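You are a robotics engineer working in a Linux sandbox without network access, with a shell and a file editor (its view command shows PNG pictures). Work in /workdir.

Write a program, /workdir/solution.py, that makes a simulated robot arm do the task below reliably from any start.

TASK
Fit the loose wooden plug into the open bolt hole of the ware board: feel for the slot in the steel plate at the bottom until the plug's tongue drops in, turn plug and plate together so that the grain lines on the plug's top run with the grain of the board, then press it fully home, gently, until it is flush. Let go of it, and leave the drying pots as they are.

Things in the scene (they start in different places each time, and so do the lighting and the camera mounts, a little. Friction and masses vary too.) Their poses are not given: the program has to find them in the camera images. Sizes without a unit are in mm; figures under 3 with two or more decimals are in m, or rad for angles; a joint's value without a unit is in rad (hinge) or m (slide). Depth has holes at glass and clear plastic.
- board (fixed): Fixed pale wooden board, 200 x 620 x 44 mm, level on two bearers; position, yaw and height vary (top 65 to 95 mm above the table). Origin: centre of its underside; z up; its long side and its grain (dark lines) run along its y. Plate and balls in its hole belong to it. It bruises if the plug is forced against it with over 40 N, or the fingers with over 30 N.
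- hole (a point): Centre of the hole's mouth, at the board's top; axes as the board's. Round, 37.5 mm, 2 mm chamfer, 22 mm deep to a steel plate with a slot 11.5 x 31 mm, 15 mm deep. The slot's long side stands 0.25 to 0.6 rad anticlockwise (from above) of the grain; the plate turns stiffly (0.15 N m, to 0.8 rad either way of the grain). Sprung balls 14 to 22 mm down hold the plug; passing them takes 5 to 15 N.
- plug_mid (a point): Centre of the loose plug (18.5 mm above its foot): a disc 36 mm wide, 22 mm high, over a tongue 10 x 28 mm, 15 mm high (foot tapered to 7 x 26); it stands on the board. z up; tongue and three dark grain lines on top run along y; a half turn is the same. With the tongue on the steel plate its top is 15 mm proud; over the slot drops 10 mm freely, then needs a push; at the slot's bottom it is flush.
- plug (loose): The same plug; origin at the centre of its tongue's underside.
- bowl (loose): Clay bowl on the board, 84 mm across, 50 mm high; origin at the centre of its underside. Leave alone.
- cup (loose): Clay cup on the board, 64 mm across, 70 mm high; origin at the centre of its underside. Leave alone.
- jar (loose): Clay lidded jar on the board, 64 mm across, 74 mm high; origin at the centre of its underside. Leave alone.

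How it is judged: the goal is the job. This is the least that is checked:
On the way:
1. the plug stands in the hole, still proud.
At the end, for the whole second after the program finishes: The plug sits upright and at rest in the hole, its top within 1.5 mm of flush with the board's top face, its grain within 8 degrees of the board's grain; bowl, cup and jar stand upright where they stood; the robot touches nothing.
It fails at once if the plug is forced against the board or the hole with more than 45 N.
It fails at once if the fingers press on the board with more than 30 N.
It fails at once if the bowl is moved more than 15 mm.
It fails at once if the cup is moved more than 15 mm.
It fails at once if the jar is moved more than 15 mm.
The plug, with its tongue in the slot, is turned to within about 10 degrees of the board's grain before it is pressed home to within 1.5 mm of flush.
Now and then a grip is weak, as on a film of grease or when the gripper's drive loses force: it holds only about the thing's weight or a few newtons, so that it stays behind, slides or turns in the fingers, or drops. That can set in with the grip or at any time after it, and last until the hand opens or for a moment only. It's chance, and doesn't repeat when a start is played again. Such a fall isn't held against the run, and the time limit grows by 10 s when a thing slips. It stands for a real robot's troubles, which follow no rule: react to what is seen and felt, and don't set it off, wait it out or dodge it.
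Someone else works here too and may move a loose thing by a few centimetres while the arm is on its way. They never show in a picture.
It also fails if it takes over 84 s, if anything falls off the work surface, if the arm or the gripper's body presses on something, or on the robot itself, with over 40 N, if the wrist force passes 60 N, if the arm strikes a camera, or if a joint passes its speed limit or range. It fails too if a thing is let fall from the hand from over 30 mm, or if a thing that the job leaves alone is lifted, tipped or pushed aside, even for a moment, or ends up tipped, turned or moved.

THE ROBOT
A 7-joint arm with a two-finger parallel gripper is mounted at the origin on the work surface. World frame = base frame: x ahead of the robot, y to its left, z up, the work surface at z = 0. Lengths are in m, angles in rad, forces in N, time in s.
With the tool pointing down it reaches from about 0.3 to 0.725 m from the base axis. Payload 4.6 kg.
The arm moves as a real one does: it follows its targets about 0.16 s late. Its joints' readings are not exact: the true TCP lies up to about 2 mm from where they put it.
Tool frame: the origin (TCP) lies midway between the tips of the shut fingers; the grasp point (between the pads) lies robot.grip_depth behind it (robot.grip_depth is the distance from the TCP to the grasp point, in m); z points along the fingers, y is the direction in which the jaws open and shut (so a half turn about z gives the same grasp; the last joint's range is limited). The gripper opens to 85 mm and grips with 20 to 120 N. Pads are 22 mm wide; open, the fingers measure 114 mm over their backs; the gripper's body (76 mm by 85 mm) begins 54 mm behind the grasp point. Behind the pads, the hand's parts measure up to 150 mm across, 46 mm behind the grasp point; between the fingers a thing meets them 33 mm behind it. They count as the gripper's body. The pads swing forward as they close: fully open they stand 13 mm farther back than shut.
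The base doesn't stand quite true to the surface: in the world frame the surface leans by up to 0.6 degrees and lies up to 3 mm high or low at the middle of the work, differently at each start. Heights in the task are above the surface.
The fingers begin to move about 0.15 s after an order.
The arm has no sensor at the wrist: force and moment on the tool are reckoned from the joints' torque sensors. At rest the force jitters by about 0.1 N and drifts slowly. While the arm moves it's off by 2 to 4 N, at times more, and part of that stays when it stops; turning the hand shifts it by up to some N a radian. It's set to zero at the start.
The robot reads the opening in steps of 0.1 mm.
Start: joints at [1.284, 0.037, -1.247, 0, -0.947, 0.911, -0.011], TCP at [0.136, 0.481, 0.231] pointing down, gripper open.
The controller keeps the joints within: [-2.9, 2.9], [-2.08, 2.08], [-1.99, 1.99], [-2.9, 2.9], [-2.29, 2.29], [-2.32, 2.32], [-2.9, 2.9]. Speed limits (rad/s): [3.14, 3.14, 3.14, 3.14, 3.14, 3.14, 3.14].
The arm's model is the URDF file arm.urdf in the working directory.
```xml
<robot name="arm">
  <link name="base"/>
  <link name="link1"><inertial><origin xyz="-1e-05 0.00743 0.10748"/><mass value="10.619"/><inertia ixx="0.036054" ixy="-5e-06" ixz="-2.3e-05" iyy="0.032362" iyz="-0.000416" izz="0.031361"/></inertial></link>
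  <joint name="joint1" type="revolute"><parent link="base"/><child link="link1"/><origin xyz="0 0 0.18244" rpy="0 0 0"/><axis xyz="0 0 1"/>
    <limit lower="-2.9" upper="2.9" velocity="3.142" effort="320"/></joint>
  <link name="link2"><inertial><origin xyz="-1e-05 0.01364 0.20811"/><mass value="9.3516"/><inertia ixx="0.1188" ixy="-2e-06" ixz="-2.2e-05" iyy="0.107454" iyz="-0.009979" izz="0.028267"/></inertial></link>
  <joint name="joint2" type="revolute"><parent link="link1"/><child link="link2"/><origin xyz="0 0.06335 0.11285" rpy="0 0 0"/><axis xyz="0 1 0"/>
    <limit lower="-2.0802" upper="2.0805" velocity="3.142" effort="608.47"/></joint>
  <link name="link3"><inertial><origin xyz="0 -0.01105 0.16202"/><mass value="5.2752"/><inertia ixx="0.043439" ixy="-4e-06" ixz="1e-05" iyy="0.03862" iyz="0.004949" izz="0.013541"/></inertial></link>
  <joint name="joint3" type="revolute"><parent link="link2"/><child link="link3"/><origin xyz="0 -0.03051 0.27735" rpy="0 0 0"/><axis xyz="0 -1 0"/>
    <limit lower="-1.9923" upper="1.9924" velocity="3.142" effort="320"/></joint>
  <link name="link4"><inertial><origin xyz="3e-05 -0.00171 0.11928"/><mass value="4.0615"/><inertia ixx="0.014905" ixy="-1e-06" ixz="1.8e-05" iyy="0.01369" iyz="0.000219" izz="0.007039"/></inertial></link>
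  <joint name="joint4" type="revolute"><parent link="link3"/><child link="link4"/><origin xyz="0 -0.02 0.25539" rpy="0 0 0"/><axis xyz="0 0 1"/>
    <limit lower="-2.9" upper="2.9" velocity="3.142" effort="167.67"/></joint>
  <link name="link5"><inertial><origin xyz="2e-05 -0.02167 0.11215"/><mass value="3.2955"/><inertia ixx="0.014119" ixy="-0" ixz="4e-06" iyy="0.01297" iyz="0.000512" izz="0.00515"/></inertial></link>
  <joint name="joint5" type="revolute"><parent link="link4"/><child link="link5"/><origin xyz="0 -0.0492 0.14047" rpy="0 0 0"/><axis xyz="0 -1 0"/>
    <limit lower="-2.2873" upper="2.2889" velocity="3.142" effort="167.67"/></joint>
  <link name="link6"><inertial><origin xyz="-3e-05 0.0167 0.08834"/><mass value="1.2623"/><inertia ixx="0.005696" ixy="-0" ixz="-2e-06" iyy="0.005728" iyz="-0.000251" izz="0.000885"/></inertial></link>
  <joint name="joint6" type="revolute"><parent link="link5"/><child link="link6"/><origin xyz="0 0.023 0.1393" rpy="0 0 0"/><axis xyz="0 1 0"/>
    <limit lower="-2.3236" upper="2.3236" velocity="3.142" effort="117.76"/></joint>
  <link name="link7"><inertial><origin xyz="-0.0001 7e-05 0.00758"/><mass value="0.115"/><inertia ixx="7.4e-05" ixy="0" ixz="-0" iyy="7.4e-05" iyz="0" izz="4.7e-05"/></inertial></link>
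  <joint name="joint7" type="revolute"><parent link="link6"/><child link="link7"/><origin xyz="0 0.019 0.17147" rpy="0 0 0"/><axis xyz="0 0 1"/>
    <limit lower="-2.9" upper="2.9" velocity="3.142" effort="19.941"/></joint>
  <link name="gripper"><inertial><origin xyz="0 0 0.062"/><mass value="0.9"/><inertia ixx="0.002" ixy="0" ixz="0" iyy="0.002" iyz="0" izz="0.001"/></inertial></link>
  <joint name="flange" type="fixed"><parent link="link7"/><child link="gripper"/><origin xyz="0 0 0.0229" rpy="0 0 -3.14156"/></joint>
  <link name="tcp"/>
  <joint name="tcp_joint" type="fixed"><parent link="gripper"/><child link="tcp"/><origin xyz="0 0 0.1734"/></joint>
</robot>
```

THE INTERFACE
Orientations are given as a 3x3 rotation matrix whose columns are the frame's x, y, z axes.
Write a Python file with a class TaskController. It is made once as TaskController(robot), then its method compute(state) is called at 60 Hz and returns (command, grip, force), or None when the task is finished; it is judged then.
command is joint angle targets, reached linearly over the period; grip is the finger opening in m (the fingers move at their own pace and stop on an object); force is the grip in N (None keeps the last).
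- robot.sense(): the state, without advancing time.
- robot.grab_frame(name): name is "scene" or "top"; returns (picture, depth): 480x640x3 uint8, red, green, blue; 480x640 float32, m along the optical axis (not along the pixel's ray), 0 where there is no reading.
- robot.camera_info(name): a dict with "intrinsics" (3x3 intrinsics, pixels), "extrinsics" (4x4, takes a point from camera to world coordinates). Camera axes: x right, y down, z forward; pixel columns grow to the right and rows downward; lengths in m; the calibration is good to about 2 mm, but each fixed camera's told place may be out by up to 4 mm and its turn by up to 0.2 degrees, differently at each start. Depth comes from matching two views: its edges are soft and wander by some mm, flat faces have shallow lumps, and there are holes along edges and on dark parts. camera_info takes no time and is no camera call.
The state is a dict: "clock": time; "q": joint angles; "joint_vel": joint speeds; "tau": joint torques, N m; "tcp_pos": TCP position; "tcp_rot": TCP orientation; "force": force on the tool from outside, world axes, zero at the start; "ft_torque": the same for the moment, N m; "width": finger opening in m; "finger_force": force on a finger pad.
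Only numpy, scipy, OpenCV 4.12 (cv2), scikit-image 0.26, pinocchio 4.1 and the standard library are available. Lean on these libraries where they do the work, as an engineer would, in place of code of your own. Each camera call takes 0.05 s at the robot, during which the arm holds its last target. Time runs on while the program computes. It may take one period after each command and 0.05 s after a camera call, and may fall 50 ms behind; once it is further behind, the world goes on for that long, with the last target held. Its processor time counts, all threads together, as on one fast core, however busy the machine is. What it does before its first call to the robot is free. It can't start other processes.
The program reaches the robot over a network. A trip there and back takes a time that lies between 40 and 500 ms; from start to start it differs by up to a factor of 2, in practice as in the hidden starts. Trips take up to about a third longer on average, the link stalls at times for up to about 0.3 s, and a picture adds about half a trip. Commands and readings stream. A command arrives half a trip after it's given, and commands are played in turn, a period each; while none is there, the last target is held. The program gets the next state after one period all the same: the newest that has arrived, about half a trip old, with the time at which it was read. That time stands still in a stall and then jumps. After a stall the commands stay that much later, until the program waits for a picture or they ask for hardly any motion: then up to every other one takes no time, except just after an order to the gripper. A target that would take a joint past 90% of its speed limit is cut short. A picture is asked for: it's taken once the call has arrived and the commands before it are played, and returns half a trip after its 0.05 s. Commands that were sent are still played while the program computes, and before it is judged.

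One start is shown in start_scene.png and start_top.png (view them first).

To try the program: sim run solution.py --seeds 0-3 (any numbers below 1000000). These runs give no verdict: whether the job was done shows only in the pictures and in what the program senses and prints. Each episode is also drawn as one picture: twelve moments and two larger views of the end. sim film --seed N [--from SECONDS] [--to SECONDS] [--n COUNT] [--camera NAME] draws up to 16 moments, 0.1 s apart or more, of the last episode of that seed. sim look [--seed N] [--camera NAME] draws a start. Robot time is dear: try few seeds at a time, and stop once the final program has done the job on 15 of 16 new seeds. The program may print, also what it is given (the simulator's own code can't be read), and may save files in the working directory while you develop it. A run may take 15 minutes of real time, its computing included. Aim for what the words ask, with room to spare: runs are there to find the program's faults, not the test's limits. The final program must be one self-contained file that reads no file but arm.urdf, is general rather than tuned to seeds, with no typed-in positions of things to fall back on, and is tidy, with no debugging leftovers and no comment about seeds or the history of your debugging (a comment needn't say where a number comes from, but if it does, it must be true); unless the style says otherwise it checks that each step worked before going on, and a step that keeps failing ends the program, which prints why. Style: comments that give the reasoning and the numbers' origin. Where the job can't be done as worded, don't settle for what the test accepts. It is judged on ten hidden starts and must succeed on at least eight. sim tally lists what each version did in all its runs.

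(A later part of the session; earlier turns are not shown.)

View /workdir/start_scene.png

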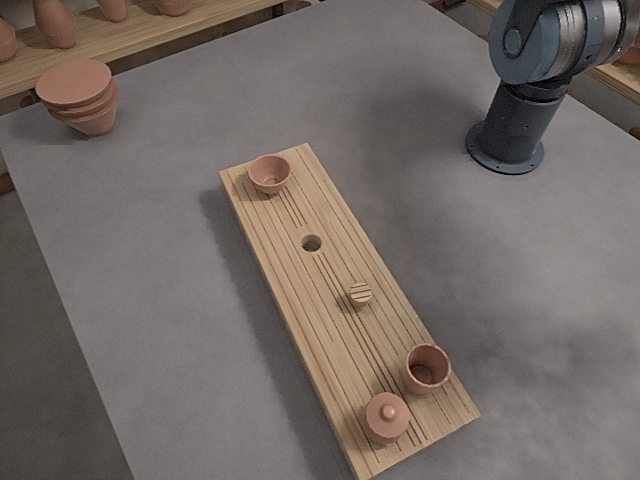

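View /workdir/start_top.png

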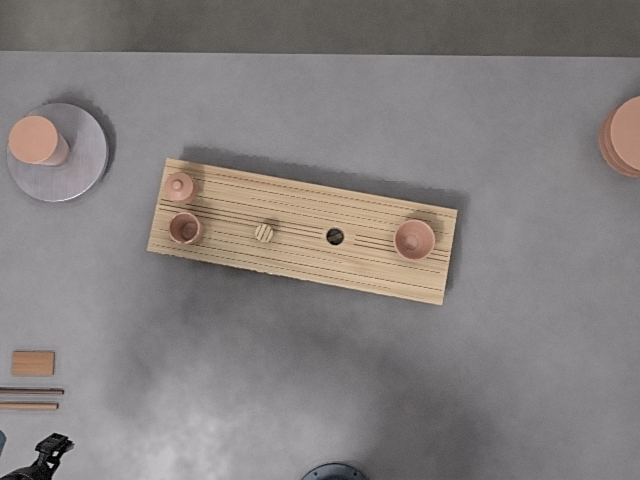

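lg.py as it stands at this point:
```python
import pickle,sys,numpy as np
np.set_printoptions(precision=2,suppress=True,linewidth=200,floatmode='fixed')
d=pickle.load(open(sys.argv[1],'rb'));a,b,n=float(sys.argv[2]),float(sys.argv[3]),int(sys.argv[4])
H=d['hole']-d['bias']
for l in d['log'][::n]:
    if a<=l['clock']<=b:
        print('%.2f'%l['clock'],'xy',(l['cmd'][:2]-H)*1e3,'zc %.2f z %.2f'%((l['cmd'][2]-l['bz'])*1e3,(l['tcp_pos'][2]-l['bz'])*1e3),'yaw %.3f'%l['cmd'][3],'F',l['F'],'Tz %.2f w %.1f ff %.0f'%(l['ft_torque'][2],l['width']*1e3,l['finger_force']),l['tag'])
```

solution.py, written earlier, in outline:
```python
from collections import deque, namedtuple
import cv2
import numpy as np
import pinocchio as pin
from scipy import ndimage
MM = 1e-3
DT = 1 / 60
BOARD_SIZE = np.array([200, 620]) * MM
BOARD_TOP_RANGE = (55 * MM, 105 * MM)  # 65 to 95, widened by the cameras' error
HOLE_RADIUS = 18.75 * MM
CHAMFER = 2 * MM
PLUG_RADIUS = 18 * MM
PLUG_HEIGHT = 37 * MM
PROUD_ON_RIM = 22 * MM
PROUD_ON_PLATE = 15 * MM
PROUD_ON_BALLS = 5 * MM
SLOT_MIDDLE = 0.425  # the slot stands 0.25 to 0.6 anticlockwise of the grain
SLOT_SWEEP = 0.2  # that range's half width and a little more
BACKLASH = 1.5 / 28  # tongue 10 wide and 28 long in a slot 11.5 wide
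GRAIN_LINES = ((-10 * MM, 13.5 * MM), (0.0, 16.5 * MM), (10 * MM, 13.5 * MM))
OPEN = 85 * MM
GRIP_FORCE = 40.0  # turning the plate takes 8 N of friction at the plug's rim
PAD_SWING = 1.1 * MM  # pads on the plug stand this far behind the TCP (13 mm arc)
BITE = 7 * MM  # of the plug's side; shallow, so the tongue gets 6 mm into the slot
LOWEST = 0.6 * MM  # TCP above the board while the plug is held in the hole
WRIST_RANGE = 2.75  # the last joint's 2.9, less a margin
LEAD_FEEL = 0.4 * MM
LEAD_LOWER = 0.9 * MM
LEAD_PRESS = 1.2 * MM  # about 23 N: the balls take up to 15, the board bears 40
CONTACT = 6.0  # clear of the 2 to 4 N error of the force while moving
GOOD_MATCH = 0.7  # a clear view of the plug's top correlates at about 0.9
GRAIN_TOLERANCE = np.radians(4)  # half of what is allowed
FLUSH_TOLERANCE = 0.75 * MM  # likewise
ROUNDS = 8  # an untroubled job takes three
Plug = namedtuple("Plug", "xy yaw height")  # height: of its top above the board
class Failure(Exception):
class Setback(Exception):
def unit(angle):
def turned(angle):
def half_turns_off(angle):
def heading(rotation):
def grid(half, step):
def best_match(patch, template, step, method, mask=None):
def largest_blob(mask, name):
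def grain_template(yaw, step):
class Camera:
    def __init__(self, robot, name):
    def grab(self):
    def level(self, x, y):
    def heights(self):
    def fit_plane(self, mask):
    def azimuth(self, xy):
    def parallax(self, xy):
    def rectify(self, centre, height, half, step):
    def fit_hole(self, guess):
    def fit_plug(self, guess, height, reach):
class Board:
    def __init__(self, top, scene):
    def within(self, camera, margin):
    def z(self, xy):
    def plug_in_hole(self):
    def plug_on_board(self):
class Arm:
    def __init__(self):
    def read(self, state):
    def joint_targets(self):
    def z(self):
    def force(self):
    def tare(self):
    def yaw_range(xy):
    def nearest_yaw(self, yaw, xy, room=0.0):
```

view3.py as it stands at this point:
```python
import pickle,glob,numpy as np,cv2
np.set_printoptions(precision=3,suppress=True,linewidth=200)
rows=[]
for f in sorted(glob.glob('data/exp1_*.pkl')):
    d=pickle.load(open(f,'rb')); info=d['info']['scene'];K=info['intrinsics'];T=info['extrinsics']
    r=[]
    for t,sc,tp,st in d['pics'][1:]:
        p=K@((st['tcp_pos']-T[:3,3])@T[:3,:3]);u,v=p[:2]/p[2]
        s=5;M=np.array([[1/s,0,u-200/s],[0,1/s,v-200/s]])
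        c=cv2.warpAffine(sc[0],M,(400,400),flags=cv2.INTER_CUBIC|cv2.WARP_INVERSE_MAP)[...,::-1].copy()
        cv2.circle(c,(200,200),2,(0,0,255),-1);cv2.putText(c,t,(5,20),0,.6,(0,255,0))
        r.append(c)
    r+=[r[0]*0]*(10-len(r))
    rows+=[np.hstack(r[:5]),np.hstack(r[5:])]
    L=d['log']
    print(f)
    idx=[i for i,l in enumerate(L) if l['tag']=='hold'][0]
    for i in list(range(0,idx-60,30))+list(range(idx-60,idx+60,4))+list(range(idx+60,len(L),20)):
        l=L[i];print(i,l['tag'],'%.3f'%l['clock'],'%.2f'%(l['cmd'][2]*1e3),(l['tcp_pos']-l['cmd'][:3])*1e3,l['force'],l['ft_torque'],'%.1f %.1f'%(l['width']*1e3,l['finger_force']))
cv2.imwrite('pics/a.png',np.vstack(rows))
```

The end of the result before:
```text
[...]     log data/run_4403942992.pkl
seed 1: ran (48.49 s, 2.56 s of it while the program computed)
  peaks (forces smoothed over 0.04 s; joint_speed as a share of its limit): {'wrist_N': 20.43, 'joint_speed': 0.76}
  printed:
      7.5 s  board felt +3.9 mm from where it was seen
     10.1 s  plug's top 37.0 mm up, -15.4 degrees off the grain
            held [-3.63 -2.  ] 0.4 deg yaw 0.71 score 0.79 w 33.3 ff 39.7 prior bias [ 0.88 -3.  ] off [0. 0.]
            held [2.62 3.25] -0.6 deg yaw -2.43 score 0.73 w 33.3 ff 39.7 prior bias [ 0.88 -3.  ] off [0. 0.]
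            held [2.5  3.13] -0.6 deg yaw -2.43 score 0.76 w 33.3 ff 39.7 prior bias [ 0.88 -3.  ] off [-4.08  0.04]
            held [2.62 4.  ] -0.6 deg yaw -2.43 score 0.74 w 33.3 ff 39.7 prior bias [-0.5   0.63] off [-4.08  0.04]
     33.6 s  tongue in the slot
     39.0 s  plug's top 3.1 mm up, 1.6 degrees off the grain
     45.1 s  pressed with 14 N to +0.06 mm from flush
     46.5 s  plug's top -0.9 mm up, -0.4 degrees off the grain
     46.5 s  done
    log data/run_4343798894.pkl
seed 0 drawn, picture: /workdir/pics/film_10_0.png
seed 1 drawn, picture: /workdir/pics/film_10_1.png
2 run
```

```bash
cd /workdir; cat > fits.py <<'E'
import pickle,sys,numpy as np,cv2
from solution import *
class Rb:
    def __init__(s,d):s.d=d;s.i=0
    def camera_info(s,n):return s.d['info'][n]
    def grab_frame(s,n):return s.d['pics'][s.i][1:3]
def load(f):
    d=pickle.load(open(f,'rb'));r=Rb(d);c=Camera(r,'scene');c.plane=d['plane'];return d,r,c
if __name__=='__main__':
  T=[]
  for f in sys.argv[1:]:
    d,r,c=load(f);n=0
    for i,name,g,h,p,sc in d['fits']:
        if p is None and abs(h-.01)<1e-6 and n<5: continue
        r.i=i;c.grab();cen=g if p is None else p[0]
        ch=[]
        for k in range(3):
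            c.grey=np.ascontiguousarray(d['pics'][i][1][...,2-k]);ch.append(c.rectify(cen,h,.03,.00025))
        im=np.dstack(ch).copy()
        for a in np.arange(0,6.28,.2): cv2.circle(im,tuple(np.round(120+unit(a)*72).astype(int).tolist()),1,(0,255,0) if p else (0,0,255),-1)
        cv2.putText(im,'%d t%.0f h%.0f s%.2f'%(i,d['pics'][i][3]['clock'],h*1e3,sc),(3,15),0,.5,(255,255,255));T.append(im);n+=1
        if n>=16:break
    T+=[T[0]*0]*(-len(T)%8)
  cv2.imwrite('pics/a.png',np.vstack([np.hstack(T[i:i+8]) for i in range(0,len(T),8)]))
E
python fits.py data/run_4403942992.pkl data/run_4343798894.pkl; python lg.py data/run_4343798894.pkl 24 47 10
```

View /workdir/pics/a.png

View /workdir/pics/film_10_1.png

```text
24.06 xy [-3.12 -1.88] zc 34.40 z 34.40 yaw -2.433 F [-1.54  9.34 -1.51] Tz -0.80 w 33.3 ff 40 enter_hole/move
24.23 xy [-2.94 -1.91] zc 34.40 z 34.40 yaw -2.383 F [-1.47  9.34 -1.61] Tz -0.80 w 33.3 ff 40 enter_hole/move
24.39 xy [-2.23 -2.03] zc 34.41 z 34.42 yaw -2.187 F [-1.79  9.56 -1.83] Tz -0.85 w 33.3 ff 40 enter_hole/move
24.56 xy [-1.01 -2.25] zc 34.42 z 34.42 yaw -1.850 F [-1.63  9.39 -1.41] Tz -0.79 w 33.3 ff 40 enter_hole/move
24.72 xy [ 0.45 -2.50] zc 34.44 z 34.44 yaw -1.449 F [-3.42  9.64 -1.33] Tz -0.84 w 33.3 ff 40 enter_hole/move
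24.89 xy [ 1.75 -2.73] zc 34.46 z 34.46 yaw -1.091 F [-3.80  8.02 -1.44] Tz -0.70 w 33.3 ff 40 enter_hole/move
25.05 xy [ 2.57 -2.87] zc 34.47 z 34.46 yaw -0.864 F [-5.67  6.66 -1.59] Tz -0.73 w 33.3 ff 40 enter_hole/move
25.23 xy [ 2.84 -2.92] zc 34.47 z 34.46 yaw -0.790 F [-6.45  5.88 -1.44] Tz -0.48 w 33.3 ff 40 enter_hole/move
25.38 xy [ 2.85 -2.92] zc 34.26 z 34.45 yaw -0.787 F [-6.50  4.22 -2.59] Tz -0.49 w 33.3 ff 40 enter_hole/move
25.55 xy [ 2.85 -2.92] zc 31.57 z 34.45 yaw -0.787 F [-6.12  3.69 -2.55] Tz -0.35 w 33.3 ff 40 enter_hole/move
25.72 xy [ 2.85 -2.92] zc 26.01 z 34.30 yaw -0.787 F [-5.24  4.43 -1.78] Tz -0.25 w 33.3 ff 40 enter_hole/move
25.89 xy [ 2.85 -2.92] zc 20.30 z 31.85 yaw -0.787 F [-6.57  4.31 -1.70] Tz -0.43 w 33.3 ff 40 enter_hole/move
26.05 xy [ 2.85 -2.92] zc 17.26 z 26.46 yaw -0.787 F [-5.69  2.59 -1.52] Tz -0.36 w 33.3 ff 40 enter_hole/move
26.22 xy [ 2.85 -2.92] zc 16.94 z 20.89 yaw -0.787 F [-6.06  4.88 -1.97] Tz -0.27 w 33.3 ff 40 enter_hole/settle/wait_for
26.38 xy [ 2.85 -2.92] zc 16.94 z 17.80 yaw -0.787 F [-5.55  3.67 -1.69] Tz -0.31 w 33.3 ff 40 enter_hole/settle/wait_for
26.56 xy [ 2.85 -2.92] zc 16.94 z 17.10 yaw -0.787 F [-5.99  2.92 -1.95] Tz -0.37 w 33.3 ff 40 enter_hole/tare/wait
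26.72 xy [ 2.85 -2.92] zc 16.77 z 17.00 yaw -0.787 F [0.02 0.14 0.14] Tz -0.37 w 33.3 ff 40 enter_hole/lower
26.88 xy [ 2.85 -2.92] zc 16.06 z 16.96 yaw -0.787 F [-0.02 -0.09  0.27] Tz -0.36 w 33.3 ff 40 enter_hole/lower
27.05 xy [ 2.85 -2.92] zc 15.82 z 16.72 yaw -0.787 F [-0.05  0.21  0.34] Tz -0.36 w 33.3 ff 40 enter_hole/lower
27.22 xy [ 2.85 -2.92] zc 15.26 z 16.16 yaw -0.787 F [ 0.10 -0.62 -0.06] Tz -0.38 w 33.3 ff 40 enter_hole/lower
27.38 xy [ 2.85 -2.92] zc 14.90 z 15.80 yaw -0.787 F [-0.09  0.07 -0.27] Tz -0.36 w 33.3 ff 40 enter_hole/lower
27.56 xy [ 2.85 -2.92] zc 14.40 z 15.30 yaw -0.787 F [-0.42  0.07 -0.37] Tz -0.39 w 33.3 ff 40 enter_hole/lower
27.72 xy [ 2.85 -2.92] zc 14.00 z 14.90 yaw -0.787 F [-0.27  0.12  0.25] Tz -0.36 w 33.3 ff 40 enter_hole/lower
27.88 xy [ 2.85 -2.92] zc 13.55 z 14.45 yaw -0.787 F [-0.08  0.94  0.35] Tz -0.33 w 33.3 ff 40 enter_hole/lower
28.05 xy [ 2.85 -2.92] zc 13.12 z 14.02 yaw -0.787 F [0.22 0.86 0.47] Tz -0.31 w 33.3 ff 40 enter_hole/lower
28.22 xy [ 2.85 -2.92] zc 12.68 z 13.58 yaw -0.787 F [ 0.80  1.08 -0.07] Tz -0.27 w 33.3 ff 40 enter_hole/lower
28.38 xy [ 2.85 -2.92] zc 12.24 z 13.14 yaw -0.787 F [1.10 0.14 0.14] Tz -0.28 w 33.3 ff 40 enter_hole/lower
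28.55 xy [ 2.85 -2.92] zc 11.80 z 12.70 yaw -0.787 F [ 0.47 -0.01  0.35] Tz -0.33 w 33.3 ff 40 enter_hole/lower
28.73 xy [ 2.85 -2.92] zc 11.42 z 12.32 yaw -0.787 F [0.80 0.83 0.38] Tz -0.32 w 33.3 ff 40 enter_hole/lower
28.88 xy [ 2.85 -2.92] zc 11.11 z 12.01 yaw -0.787 F [1.39 1.69 1.60] Tz -0.31 w 33.3 ff 40 enter_hole/lower
29.05 xy [ 2.86 -2.91] zc 10.80 z 11.70 yaw -0.787 F [2.77 3.50 2.47] Tz -0.27 w 33.3 ff 40 enter_hole/lower
29.22 xy [ 2.94 -2.81] zc 10.34 z 11.24 yaw -0.787 F [4.63 5.87 0.72] Tz -0.25 w 33.3 ff 40 enter_hole/lower
29.38 xy [ 3.02 -2.69] zc 10.00 z 10.90 yaw -0.787 F [3.87 5.97 1.05] Tz -0.33 w 33.3 ff 40 enter_hole/lower
29.55 xy [ 3.10 -2.57] zc 9.61 z 10.51 yaw -0.787 F [4.20 6.22 1.76] Tz -0.29 w 33.3 ff 40 enter_hole/lower
29.72 xy [ 3.18 -2.45] zc 9.24 z 10.14 yaw -0.787 F [3.89 5.78 1.77] Tz -0.34 w 33.3 ff 40 enter_hole/lower
29.89 xy [ 3.24 -2.35] zc 8.94 z 9.73 yaw -0.787 F [3.48 5.38 1.34] Tz -0.35 w 33.3 ff 40 enter_hole/lower
30.04 xy [ 3.30 -2.26] zc 8.94 z 9.36 yaw -0.787 F [2.86 5.26 1.65] Tz -0.41 w 33.3 ff 40 enter_hole/lower
30.23 xy [ 3.34 -2.17] zc 8.52 z 9.05 yaw -0.787 F [2.42 5.09 1.47] Tz -0.37 w 33.3 ff 40 seat_and_turn/lower
30.38 xy [ 3.37 -2.10] zc 8.03 z 8.93 yaw -0.787 F [2.27 4.28 1.44] Tz -0.34 w 33.3 ff 40 seat_and_turn/lower
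30.55 xy [ 3.40 -2.05] zc 7.59 z 8.49 yaw -0.787 F [2.63 3.62 1.03] Tz -0.30 w 33.3 ff 40 seat_and_turn/lower
30.72 xy [ 3.42 -2.03] zc 7.09 z 7.99 yaw -0.787 F [2.02 2.86 0.50] Tz -0.29 w 33.3 ff 40 seat_and_turn/lower
30.88 xy [ 3.42 -2.03] zc 6.61 z 7.51 yaw -0.787 F [1.76 1.90 0.87] Tz -0.30 w 33.3 ff 40 seat_and_turn/lower
31.06 xy [ 3.42 -2.03] zc 6.12 z 7.02 yaw -0.787 F [1.12 1.22 0.44] Tz -0.30 w 33.3 ff 40 seat_and_turn/lower
31.23 xy [ 3.42 -2.03] zc 5.66 z 6.56 yaw -0.787 F [0.50 1.63 0.68] Tz -0.34 w 33.3 ff 40 seat_and_turn/lower
31.38 xy [ 3.42 -2.03] zc 5.25 z 6.15 yaw -0.787 F [0.41 0.93 0.95] Tz -0.35 w 33.3 ff 40 seat_and_turn/lower
31.56 xy [ 3.42 -2.03] zc 4.84 z 5.74 yaw -0.787 F [0.34 1.15 1.60] Tz -0.40 w 33.3 ff 40 seat_and_turn/lower
31.73 xy [ 3.42 -2.03] zc 4.45 z 5.35 yaw -0.787 F [0.11 2.29 1.80] Tz -0.42 w 33.3 ff 40 seat_and_turn/lower
31.88 xy [ 3.42 -2.03] zc 4.09 z 4.99 yaw -0.787 F [0.08 3.18 2.60] Tz -0.43 w 33.3 ff 40 seat_and_turn/lower
32.06 xy [ 3.43 -2.00] zc 3.73 z 4.63 yaw -0.787 F [1.40 4.26 3.18] Tz -0.36 w 33.3 ff 40 seat_and_turn/lower
32.22 xy [ 3.45 -1.94] zc 3.42 z 4.32 yaw -0.787 F [1.31 4.84 4.72] Tz -0.40 w 33.3 ff 40 seat_and_turn/lower
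32.39 xy [ 3.47 -1.87] zc 3.06 z 3.96 yaw -0.787 F [1.58 5.25 5.35] Tz -0.37 w 33.3 ff 40 seat_and_turn/lower
32.55 xy [ 3.49 -1.78] zc 2.87 z 3.77 yaw -0.787 F [0.76 5.35 7.40] Tz -0.41 w 33.3 ff 40 seat_and_turn/lower
32.73 xy [ 3.50 -1.71] zc 2.35 z 3.07 yaw -0.787 F [2.02 5.69 2.54] Tz -0.36 w 33.3 ff 40 seat_and_turn/lower
32.88 xy [ 3.53 -1.61] zc 1.88 z 2.78 yaw -0.787 F [1.76 5.55 3.09] Tz -0.33 w 33.3 ff 40 seat_and_turn/lower
33.05 xy [ 3.56 -1.53] zc 1.42 z 2.32 yaw -0.787 F [1.72 4.81 3.34] Tz -0.34 w 33.3 ff 40 seat_and_turn/lower
33.22 xy [ 3.58 -1.47] zc 0.93 z 1.83 yaw -0.787 F [1.41 4.37 3.29] Tz -0.34 w 33.3 ff 40 seat_and_turn/lower
33.38 xy [ 3.60 -1.42] zc 0.60 z 1.37 yaw -0.787 F [1.62 3.87 3.17] Tz -0.33 w 33.3 ff 40 seat_and_turn/lower
33.56 xy [ 3.61 -1.39] zc 0.60 z 0.92 yaw -0.787 F [1.07 4.10 2.97] Tz -0.34 w 33.3 ff 40 seat_and_turn/lower
33.72 xy [ 3.50 -1.48] zc 0.60 z 0.64 yaw -0.828 F [1.38 3.53 2.32] Tz -0.33 w 33.3 ff 40 seat_and_turn/turn_plug
33.88 xy [ 3.32 -1.61] zc 0.60 z 0.59 yaw -0.885 F [1.07 3.00 2.33] Tz -0.30 w 33.3 ff 40 seat_and_turn/turn_plug
34.05 xy [ 3.14 -1.75] zc 0.60 z 0.39 yaw -0.943 F [2.78 1.90 2.39] Tz -0.18 w 33.3 ff 40 seat_and_turn/turn_plug
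34.22 xy [ 2.95 -1.88] zc 0.60 z 0.11 yaw -1.001 F [1.78 0.79 3.45] Tz -0.22 w 33.3 ff 40 seat_and_turn/turn_plug
34.38 xy [ 2.74 -2.00] zc 0.59 z -0.04 yaw -1.058 F [ 1.08 -0.91  2.93] Tz -0.34 w 33.3 ff 40 seat_and_turn/turn_plug
34.55 xy [ 2.53 -2.11] zc 0.59 z -0.08 yaw -1.116 F [ 0.82 -0.27  2.91] Tz -0.28 w 33.3 ff 40 seat_and_turn/turn_plug
34.73 xy [ 2.32 -2.20] zc 0.59 z -0.08 yaw -1.174 F [ 0.55 -0.56  2.08] Tz -0.31 w 33.3 ff 40 seat_and_turn/turn_plug
34.89 xy [ 2.10 -2.28] zc 0.59 z -0.06 yaw -1.231 F [1.74 0.27 2.24] Tz -0.28 w 33.3 ff 40 seat_and_turn/turn_plug
35.05 xy [ 1.96 -2.33] zc 0.58 z -0.06 yaw -1.266 F [ 1.34 -0.13  2.33] Tz -0.33 w 33.3 ff 40 seat_and_turn/settle/wait_for
35.22 xy [ 1.96 -2.33] zc 0.58 z -0.06 yaw -1.266 F [1.61 0.11 2.57] Tz -0.33 w 33.3 ff 40 seat_and_turn/settle/wait_for
35.39 xy [ 1.96 -2.33] zc 0.58 z 0.06 yaw -1.266 F [ 2.37  0.83 -1.78] Tz -0.45 w 33.3 ff 40 seat_and_turn/settle/wait_for
35.55 xy [ 1.96 -2.33] zc 0.58 z 0.25 yaw -1.266 F [ 3.33  1.86 -2.67] Tz -0.47 w 33.3 ff 40 seat_and_turn/settle/wait_for
35.72 xy [ 2.07 -2.29] zc 0.59 z 0.45 yaw -1.245 F [ 3.88  3.00 -1.83] Tz -0.47 w 33.3 ff 40 seat_and_turn/turn_plug
35.88 xy [ 2.22 -2.22] zc 0.59 z 0.51 yaw -1.212 F [ 4.34  3.82 -1.65] Tz -0.48 w 33.3 ff 40 seat_and_turn/settle/wait_for
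36.05 xy [ 2.22 -2.22] zc 0.59 z 0.50 yaw -1.212 F [3.72 3.55 1.27] Tz -0.54 w 33.3 ff 40 seat_and_turn/settle/wait_for
36.21 xy [ 2.22 -2.22] zc 0.59 z 0.50 yaw -1.212 F [1.83 2.85 0.50] Tz -0.58 w 33.3 ff 40 withdraw/release/slide_fingers
36.38 xy [ 2.22 -2.22] zc 0.59 z 0.56 yaw -1.212 F [1.12 2.96 0.37] Tz -0.57 w 33.3 ff 40 withdraw/release/slide_fingers
36.55 xy [ 2.22 -2.22] zc 0.59 z 0.56 yaw -1.212 F [ 0.85  2.73 -0.06] Tz -0.55 w 34.2 ff 20 withdraw/release/set_opening/wait_for
36.73 xy [ 2.22 -2.22] zc 0.59 z 0.48 yaw -1.212 F [-0.54  2.49  0.72] Tz -0.56 w 41.0 ff 0 withdraw/release/set_opening/wait_for
36.88 xy [ 2.22 -2.22] zc 0.59 z 0.52 yaw -1.212 F [-0.71  2.16  0.69] Tz -0.58 w 63.0 ff 0 withdraw/release/set_opening/wait_for
37.05 xy [ 2.22 -2.22] zc 0.64 z 0.55 yaw -1.212 F [-0.51  1.97  0.94] Tz -0.56 w 84.5 ff 0 withdraw/hover/move
37.22 xy [ 2.22 -2.22] zc 8.25 z 0.56 yaw -1.212 F [-0.53  2.09  0.78] Tz -0.57 w 85.0 ff 0 withdraw/hover/move
37.39 xy [ 2.22 -2.22] zc 31.09 z 0.96 yaw -1.212 F [-0.52  2.48  0.30] Tz -0.54 w 85.0 ff 0 withdraw/hover/move
37.55 xy [ 2.22 -2.22] zc 55.78 z 8.73 yaw -1.212 F [-0.12  2.36 -0.14] Tz -0.55 w 85.0 ff 0 withdraw/hover/move
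37.73 xy [ 2.22 -2.22] zc 66.62 z 31.63 yaw -1.212 F [0.01 3.22 0.18] Tz -0.45 w 85.0 ff 0 withdraw/hover/move
37.88 xy [ 2.22 -2.22] zc 67.00 z 53.50 yaw -1.224 F [0.08 3.20 0.54] Tz -0.47 w 85.0 ff 0 withdraw/hover/move
38.05 xy [ 2.22 -2.22] zc 67.00 z 64.65 yaw -1.372 F [0.12 2.90 0.66] Tz -0.50 w 85.0 ff 0 withdraw/hover/move
38.22 xy [ 2.22 -2.22] zc 67.00 z 66.42 yaw -1.673 F [ 0.68  2.55 -0.06] Tz -0.43 w 85.0 ff 0 withdraw/hover/move
38.39 xy [ 2.22 -2.22] zc 67.00 z 66.70 yaw -1.974 F [0.80 2.56 0.88] Tz -0.53 w 85.0 ff 0 withdraw/hover/move
38.55 xy [ 2.22 -2.22] zc 67.00 z 66.73 yaw -2.122 F [ 1.13  5.02 -0.27] Tz -0.64 w 85.0 ff 0 withdraw/hover/move
38.72 xy [ 2.22 -2.22] zc 67.00 z 66.73 yaw -2.133 F [1.73 5.51 0.60] Tz -0.71 w 85.0 ff 0 find_plug/look/settle/wait_for
38.89 xy [ 2.22 -2.22] zc 67.00 z 66.73 yaw -2.133 F [2.81 4.89 0.15] Tz -0.74 w 85.0 ff 0 find_plug/look/settle/wait_for
39.05 xy [ 2.22 -2.22] zc 66.99 z 66.77 yaw -2.133 F [2.76 5.54 0.66] Tz -0.74 w 85.0 ff 0 press_home/move
39.70 xy [ 1.89 -1.89] zc 60.44 z 66.98 yaw -2.133 F [2.75 6.45 0.84] Tz -0.80 w 85.0 ff 0 press_home/move
39.85 xy [ 0.89 -0.89] zc 40.74 z 66.98 yaw -2.133 F [2.69 6.38 0.61] Tz -0.81 w 85.0 ff 0 press_home/move
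40.03 xy [ 0.10 -0.10] zc 25.13 z 60.57 yaw -2.133 F [3.32 5.57 0.30] Tz -0.69 w 61.0 ff 0 press_home/move
40.20 xy [0.00 0.00] zc 23.09 z 50.95 yaw -2.133 F [2.50 5.58 1.80] Tz -0.82 w 35.6 ff 0 press_home/set_opening/wait_for
40.37 xy [0.00 0.00] zc 23.09 z 33.80 yaw -2.133 F [2.33 5.88 0.56] Tz -0.78 w 9.3 ff 0 press_home/set_opening/wait_for
40.53 xy [0.00 0.00] zc 20.25 z 24.79 yaw -2.133 F [3.00 5.99 0.23] Tz -0.76 w 0.0 ff 0 press_home/move
40.70 xy [0.00 0.00] zc 9.22 z 23.48 yaw -2.133 F [3.45 5.78 1.41] Tz -0.72 w 0.0 ff 0 press_home/move
40.87 xy [0.00 0.00] zc 8.00 z 19.57 yaw -2.133 F [3.01 6.03 1.34] Tz -0.74 w 0.0 ff 0 press_home/settle/wait_for
41.03 xy [0.00 0.00] zc 8.00 z 10.66 yaw -2.133 F [2.77 5.84 0.49] Tz -0.77 w 0.0 ff 0 press_home/settle/wait_for
41.20 xy [0.00 0.00] zc 8.00 z 8.36 yaw -2.133 F [3.19 5.29 1.12] Tz -0.72 w 0.0 ff 0 press_home/settle/wait_for
41.37 xy [0.00 0.00] zc 8.00 z 8.14 yaw -2.133 F [2.84 5.75 1.57] Tz -0.77 w 0.0 ff 0 press_home/tare/wait
41.53 xy [0.00 0.00] zc 7.42 z 8.06 yaw -2.133 F [-0.27  0.20  0.16] Tz -0.81 w 0.0 ff 0 press_home/lower
41.71 xy [0.00 0.00] zc 6.78 z 7.98 yaw -2.133 F [-0.46  0.24  0.16] Tz -0.80 w 0.0 ff 0 press_home/lower
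41.87 xy [0.00 0.00] zc 6.23 z 7.43 yaw -2.133 F [-0.31 -0.49 -0.08] Tz -0.75 w 0.0 ff 0 press_home/lower
42.03 xy [0.00 0.00] zc 5.62 z 6.82 yaw -2.133 F [ 0.09  0.59 -0.11] Tz -0.80 w 0.0 ff 0 press_home/lower
42.21 xy [0.00 0.00] zc 5.01 z 6.21 yaw -2.133 F [-0.20 -0.08  0.11] Tz -0.78 w 0.0 ff 0 press_home/lower
42.37 xy [0.00 0.00] zc 4.46 z 5.66 yaw -2.133 F [-0.18  0.11 -0.04] Tz -0.78 w 0.0 ff 0 press_home/lower
42.53 xy [0.00 0.00] zc 3.89 z 5.09 yaw -2.133 F [-0.32  0.47 -0.39] Tz -0.81 w 0.0 ff 0 press_home/lower
42.70 xy [0.00 0.00] zc 3.40 z 4.60 yaw -2.133 F [-1.07  0.68  0.86] Tz -0.82 w 0.0 ff 1 press_home/lower
42.87 xy [0.00 0.00] zc 2.85 z 4.05 yaw -2.133 F [-2.18 -0.27  1.22] Tz -0.82 w 0.0 ff 2 press_home/lower
43.03 xy [0.00 0.00] zc 2.29 z 3.49 yaw -2.133 F [-2.22  0.21  2.21] Tz -0.81 w 0.0 ff 2 press_home/lower
43.20 xy [0.00 0.00] zc 1.67 z 2.87 yaw -2.133 F [-1.76  0.74  1.89] Tz -0.85 w 0.0 ff 2 press_home/lower
43.37 xy [0.00 0.00] zc 1.15 z 2.35 yaw -2.133 F [-1.97  0.77  2.55] Tz -0.82 w 0.0 ff 2 press_home/lower
43.54 xy [0.00 0.00] zc 0.46 z 1.63 yaw -2.133 F [-0.40  0.28  0.89] Tz -0.72 w 0.0 ff 1 press_home/lower
43.70 xy [0.00 0.00] zc -0.12 z 1.08 yaw -2.133 F [-0.28 -0.21 -0.03] Tz -0.71 w 0.0 ff 1 press_home/lower
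43.87 xy [0.00 0.00] zc -0.74 z 0.46 yaw -2.133 F [ 0.78 -0.17  0.20] Tz -0.66 w 0.0 ff 1 press_home/lower
44.03 xy [0.00 0.00] zc -0.90 z 0.10 yaw -2.133 F [-2.34 -0.30  6.65] Tz -0.70 w 0.0 ff 4 press_home/lower
44.20 xy [0.00 0.00] zc -0.90 z 0.05 yaw -2.133 F [-3.99 -0.17 14.04] Tz -0.70 w 0.0 ff 7 press_home/lower
44.37 xy [0.00 0.00] zc -0.90 z 0.06 yaw -2.133 F [-4.30 -0.39 14.52] Tz -0.72 w 0.0 ff 8 press_home/lower
44.54 xy [0.00 0.00] zc -0.90 z 0.05 yaw -2.133 F [-4.60 -0.32 14.98] Tz -0.71 w 0.0 ff 8 press_home/lower
44.70 xy [0.00 0.00] zc -0.90 z 0.05 yaw -2.133 F [-4.33 -0.39 14.63] Tz -0.71 w 0.0 ff 8 press_home/lower
44.87 xy [0.00 0.00] zc -0.90 z 0.05 yaw -2.133 F [-4.30 -0.57 14.31] Tz -0.70 w 0.0 ff 8 press_home/lower
45.04 xy [0.00 0.00] zc -0.90 z 0.04 yaw -2.133 F [-4.30 -0.52 14.34] Tz -0.71 w 0.0 ff 8 press_home/lower
45.21 xy [0.00 0.00] zc 0.26 z 0.04 yaw -2.133 F [-4.39 -0.69 14.32] Tz -0.72 w 0.0 ff 8 withdraw/hover/move
45.37 xy [0.00 0.00] zc 14.07 z 0.06 yaw -2.133 F [-4.10 -0.61 14.53] Tz -0.71 w 0.0 ff 8 withdraw/hover/move
45.54 xy [0.00 0.00] zc 39.77 z 0.60 yaw -2.133 F [-0.79 -0.57  0.17] Tz -0.71 w 0.0 ff 0 withdraw/hover/move
45.70 xy [0.00 0.00] zc 61.07 z 13.40 yaw -2.133 F [ 0.27 -1.07 -1.49] Tz -0.68 w 0.0 ff 0 withdraw/hover/move
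45.87 xy [0.00 0.00] zc 66.99 z 38.06 yaw -2.133 F [-0.43 -0.28 -1.07] Tz -0.81 w 0.0 ff 0 withdraw/hover/move
46.04 xy [0.00 0.00] zc 67.00 z 59.15 yaw -2.141 F [-0.41 -0.63 -1.24] Tz -0.78 w 0.0 ff 0 find_plug/look/settle/wait_for
46.20 xy [0.00 0.00] zc 67.00 z 65.60 yaw -2.141 F [-0.50 -1.48 -1.74] Tz -0.71 w 0.0 ff 0 find_plug/look/settle/wait_for
46.37 xy [0.00 0.00] zc 67.00 z 66.54 yaw -2.141 F [-0.10 -0.91 -0.24] Tz -0.71 w 19.6 ff 0 find_plug/look/settle/wait_for
```

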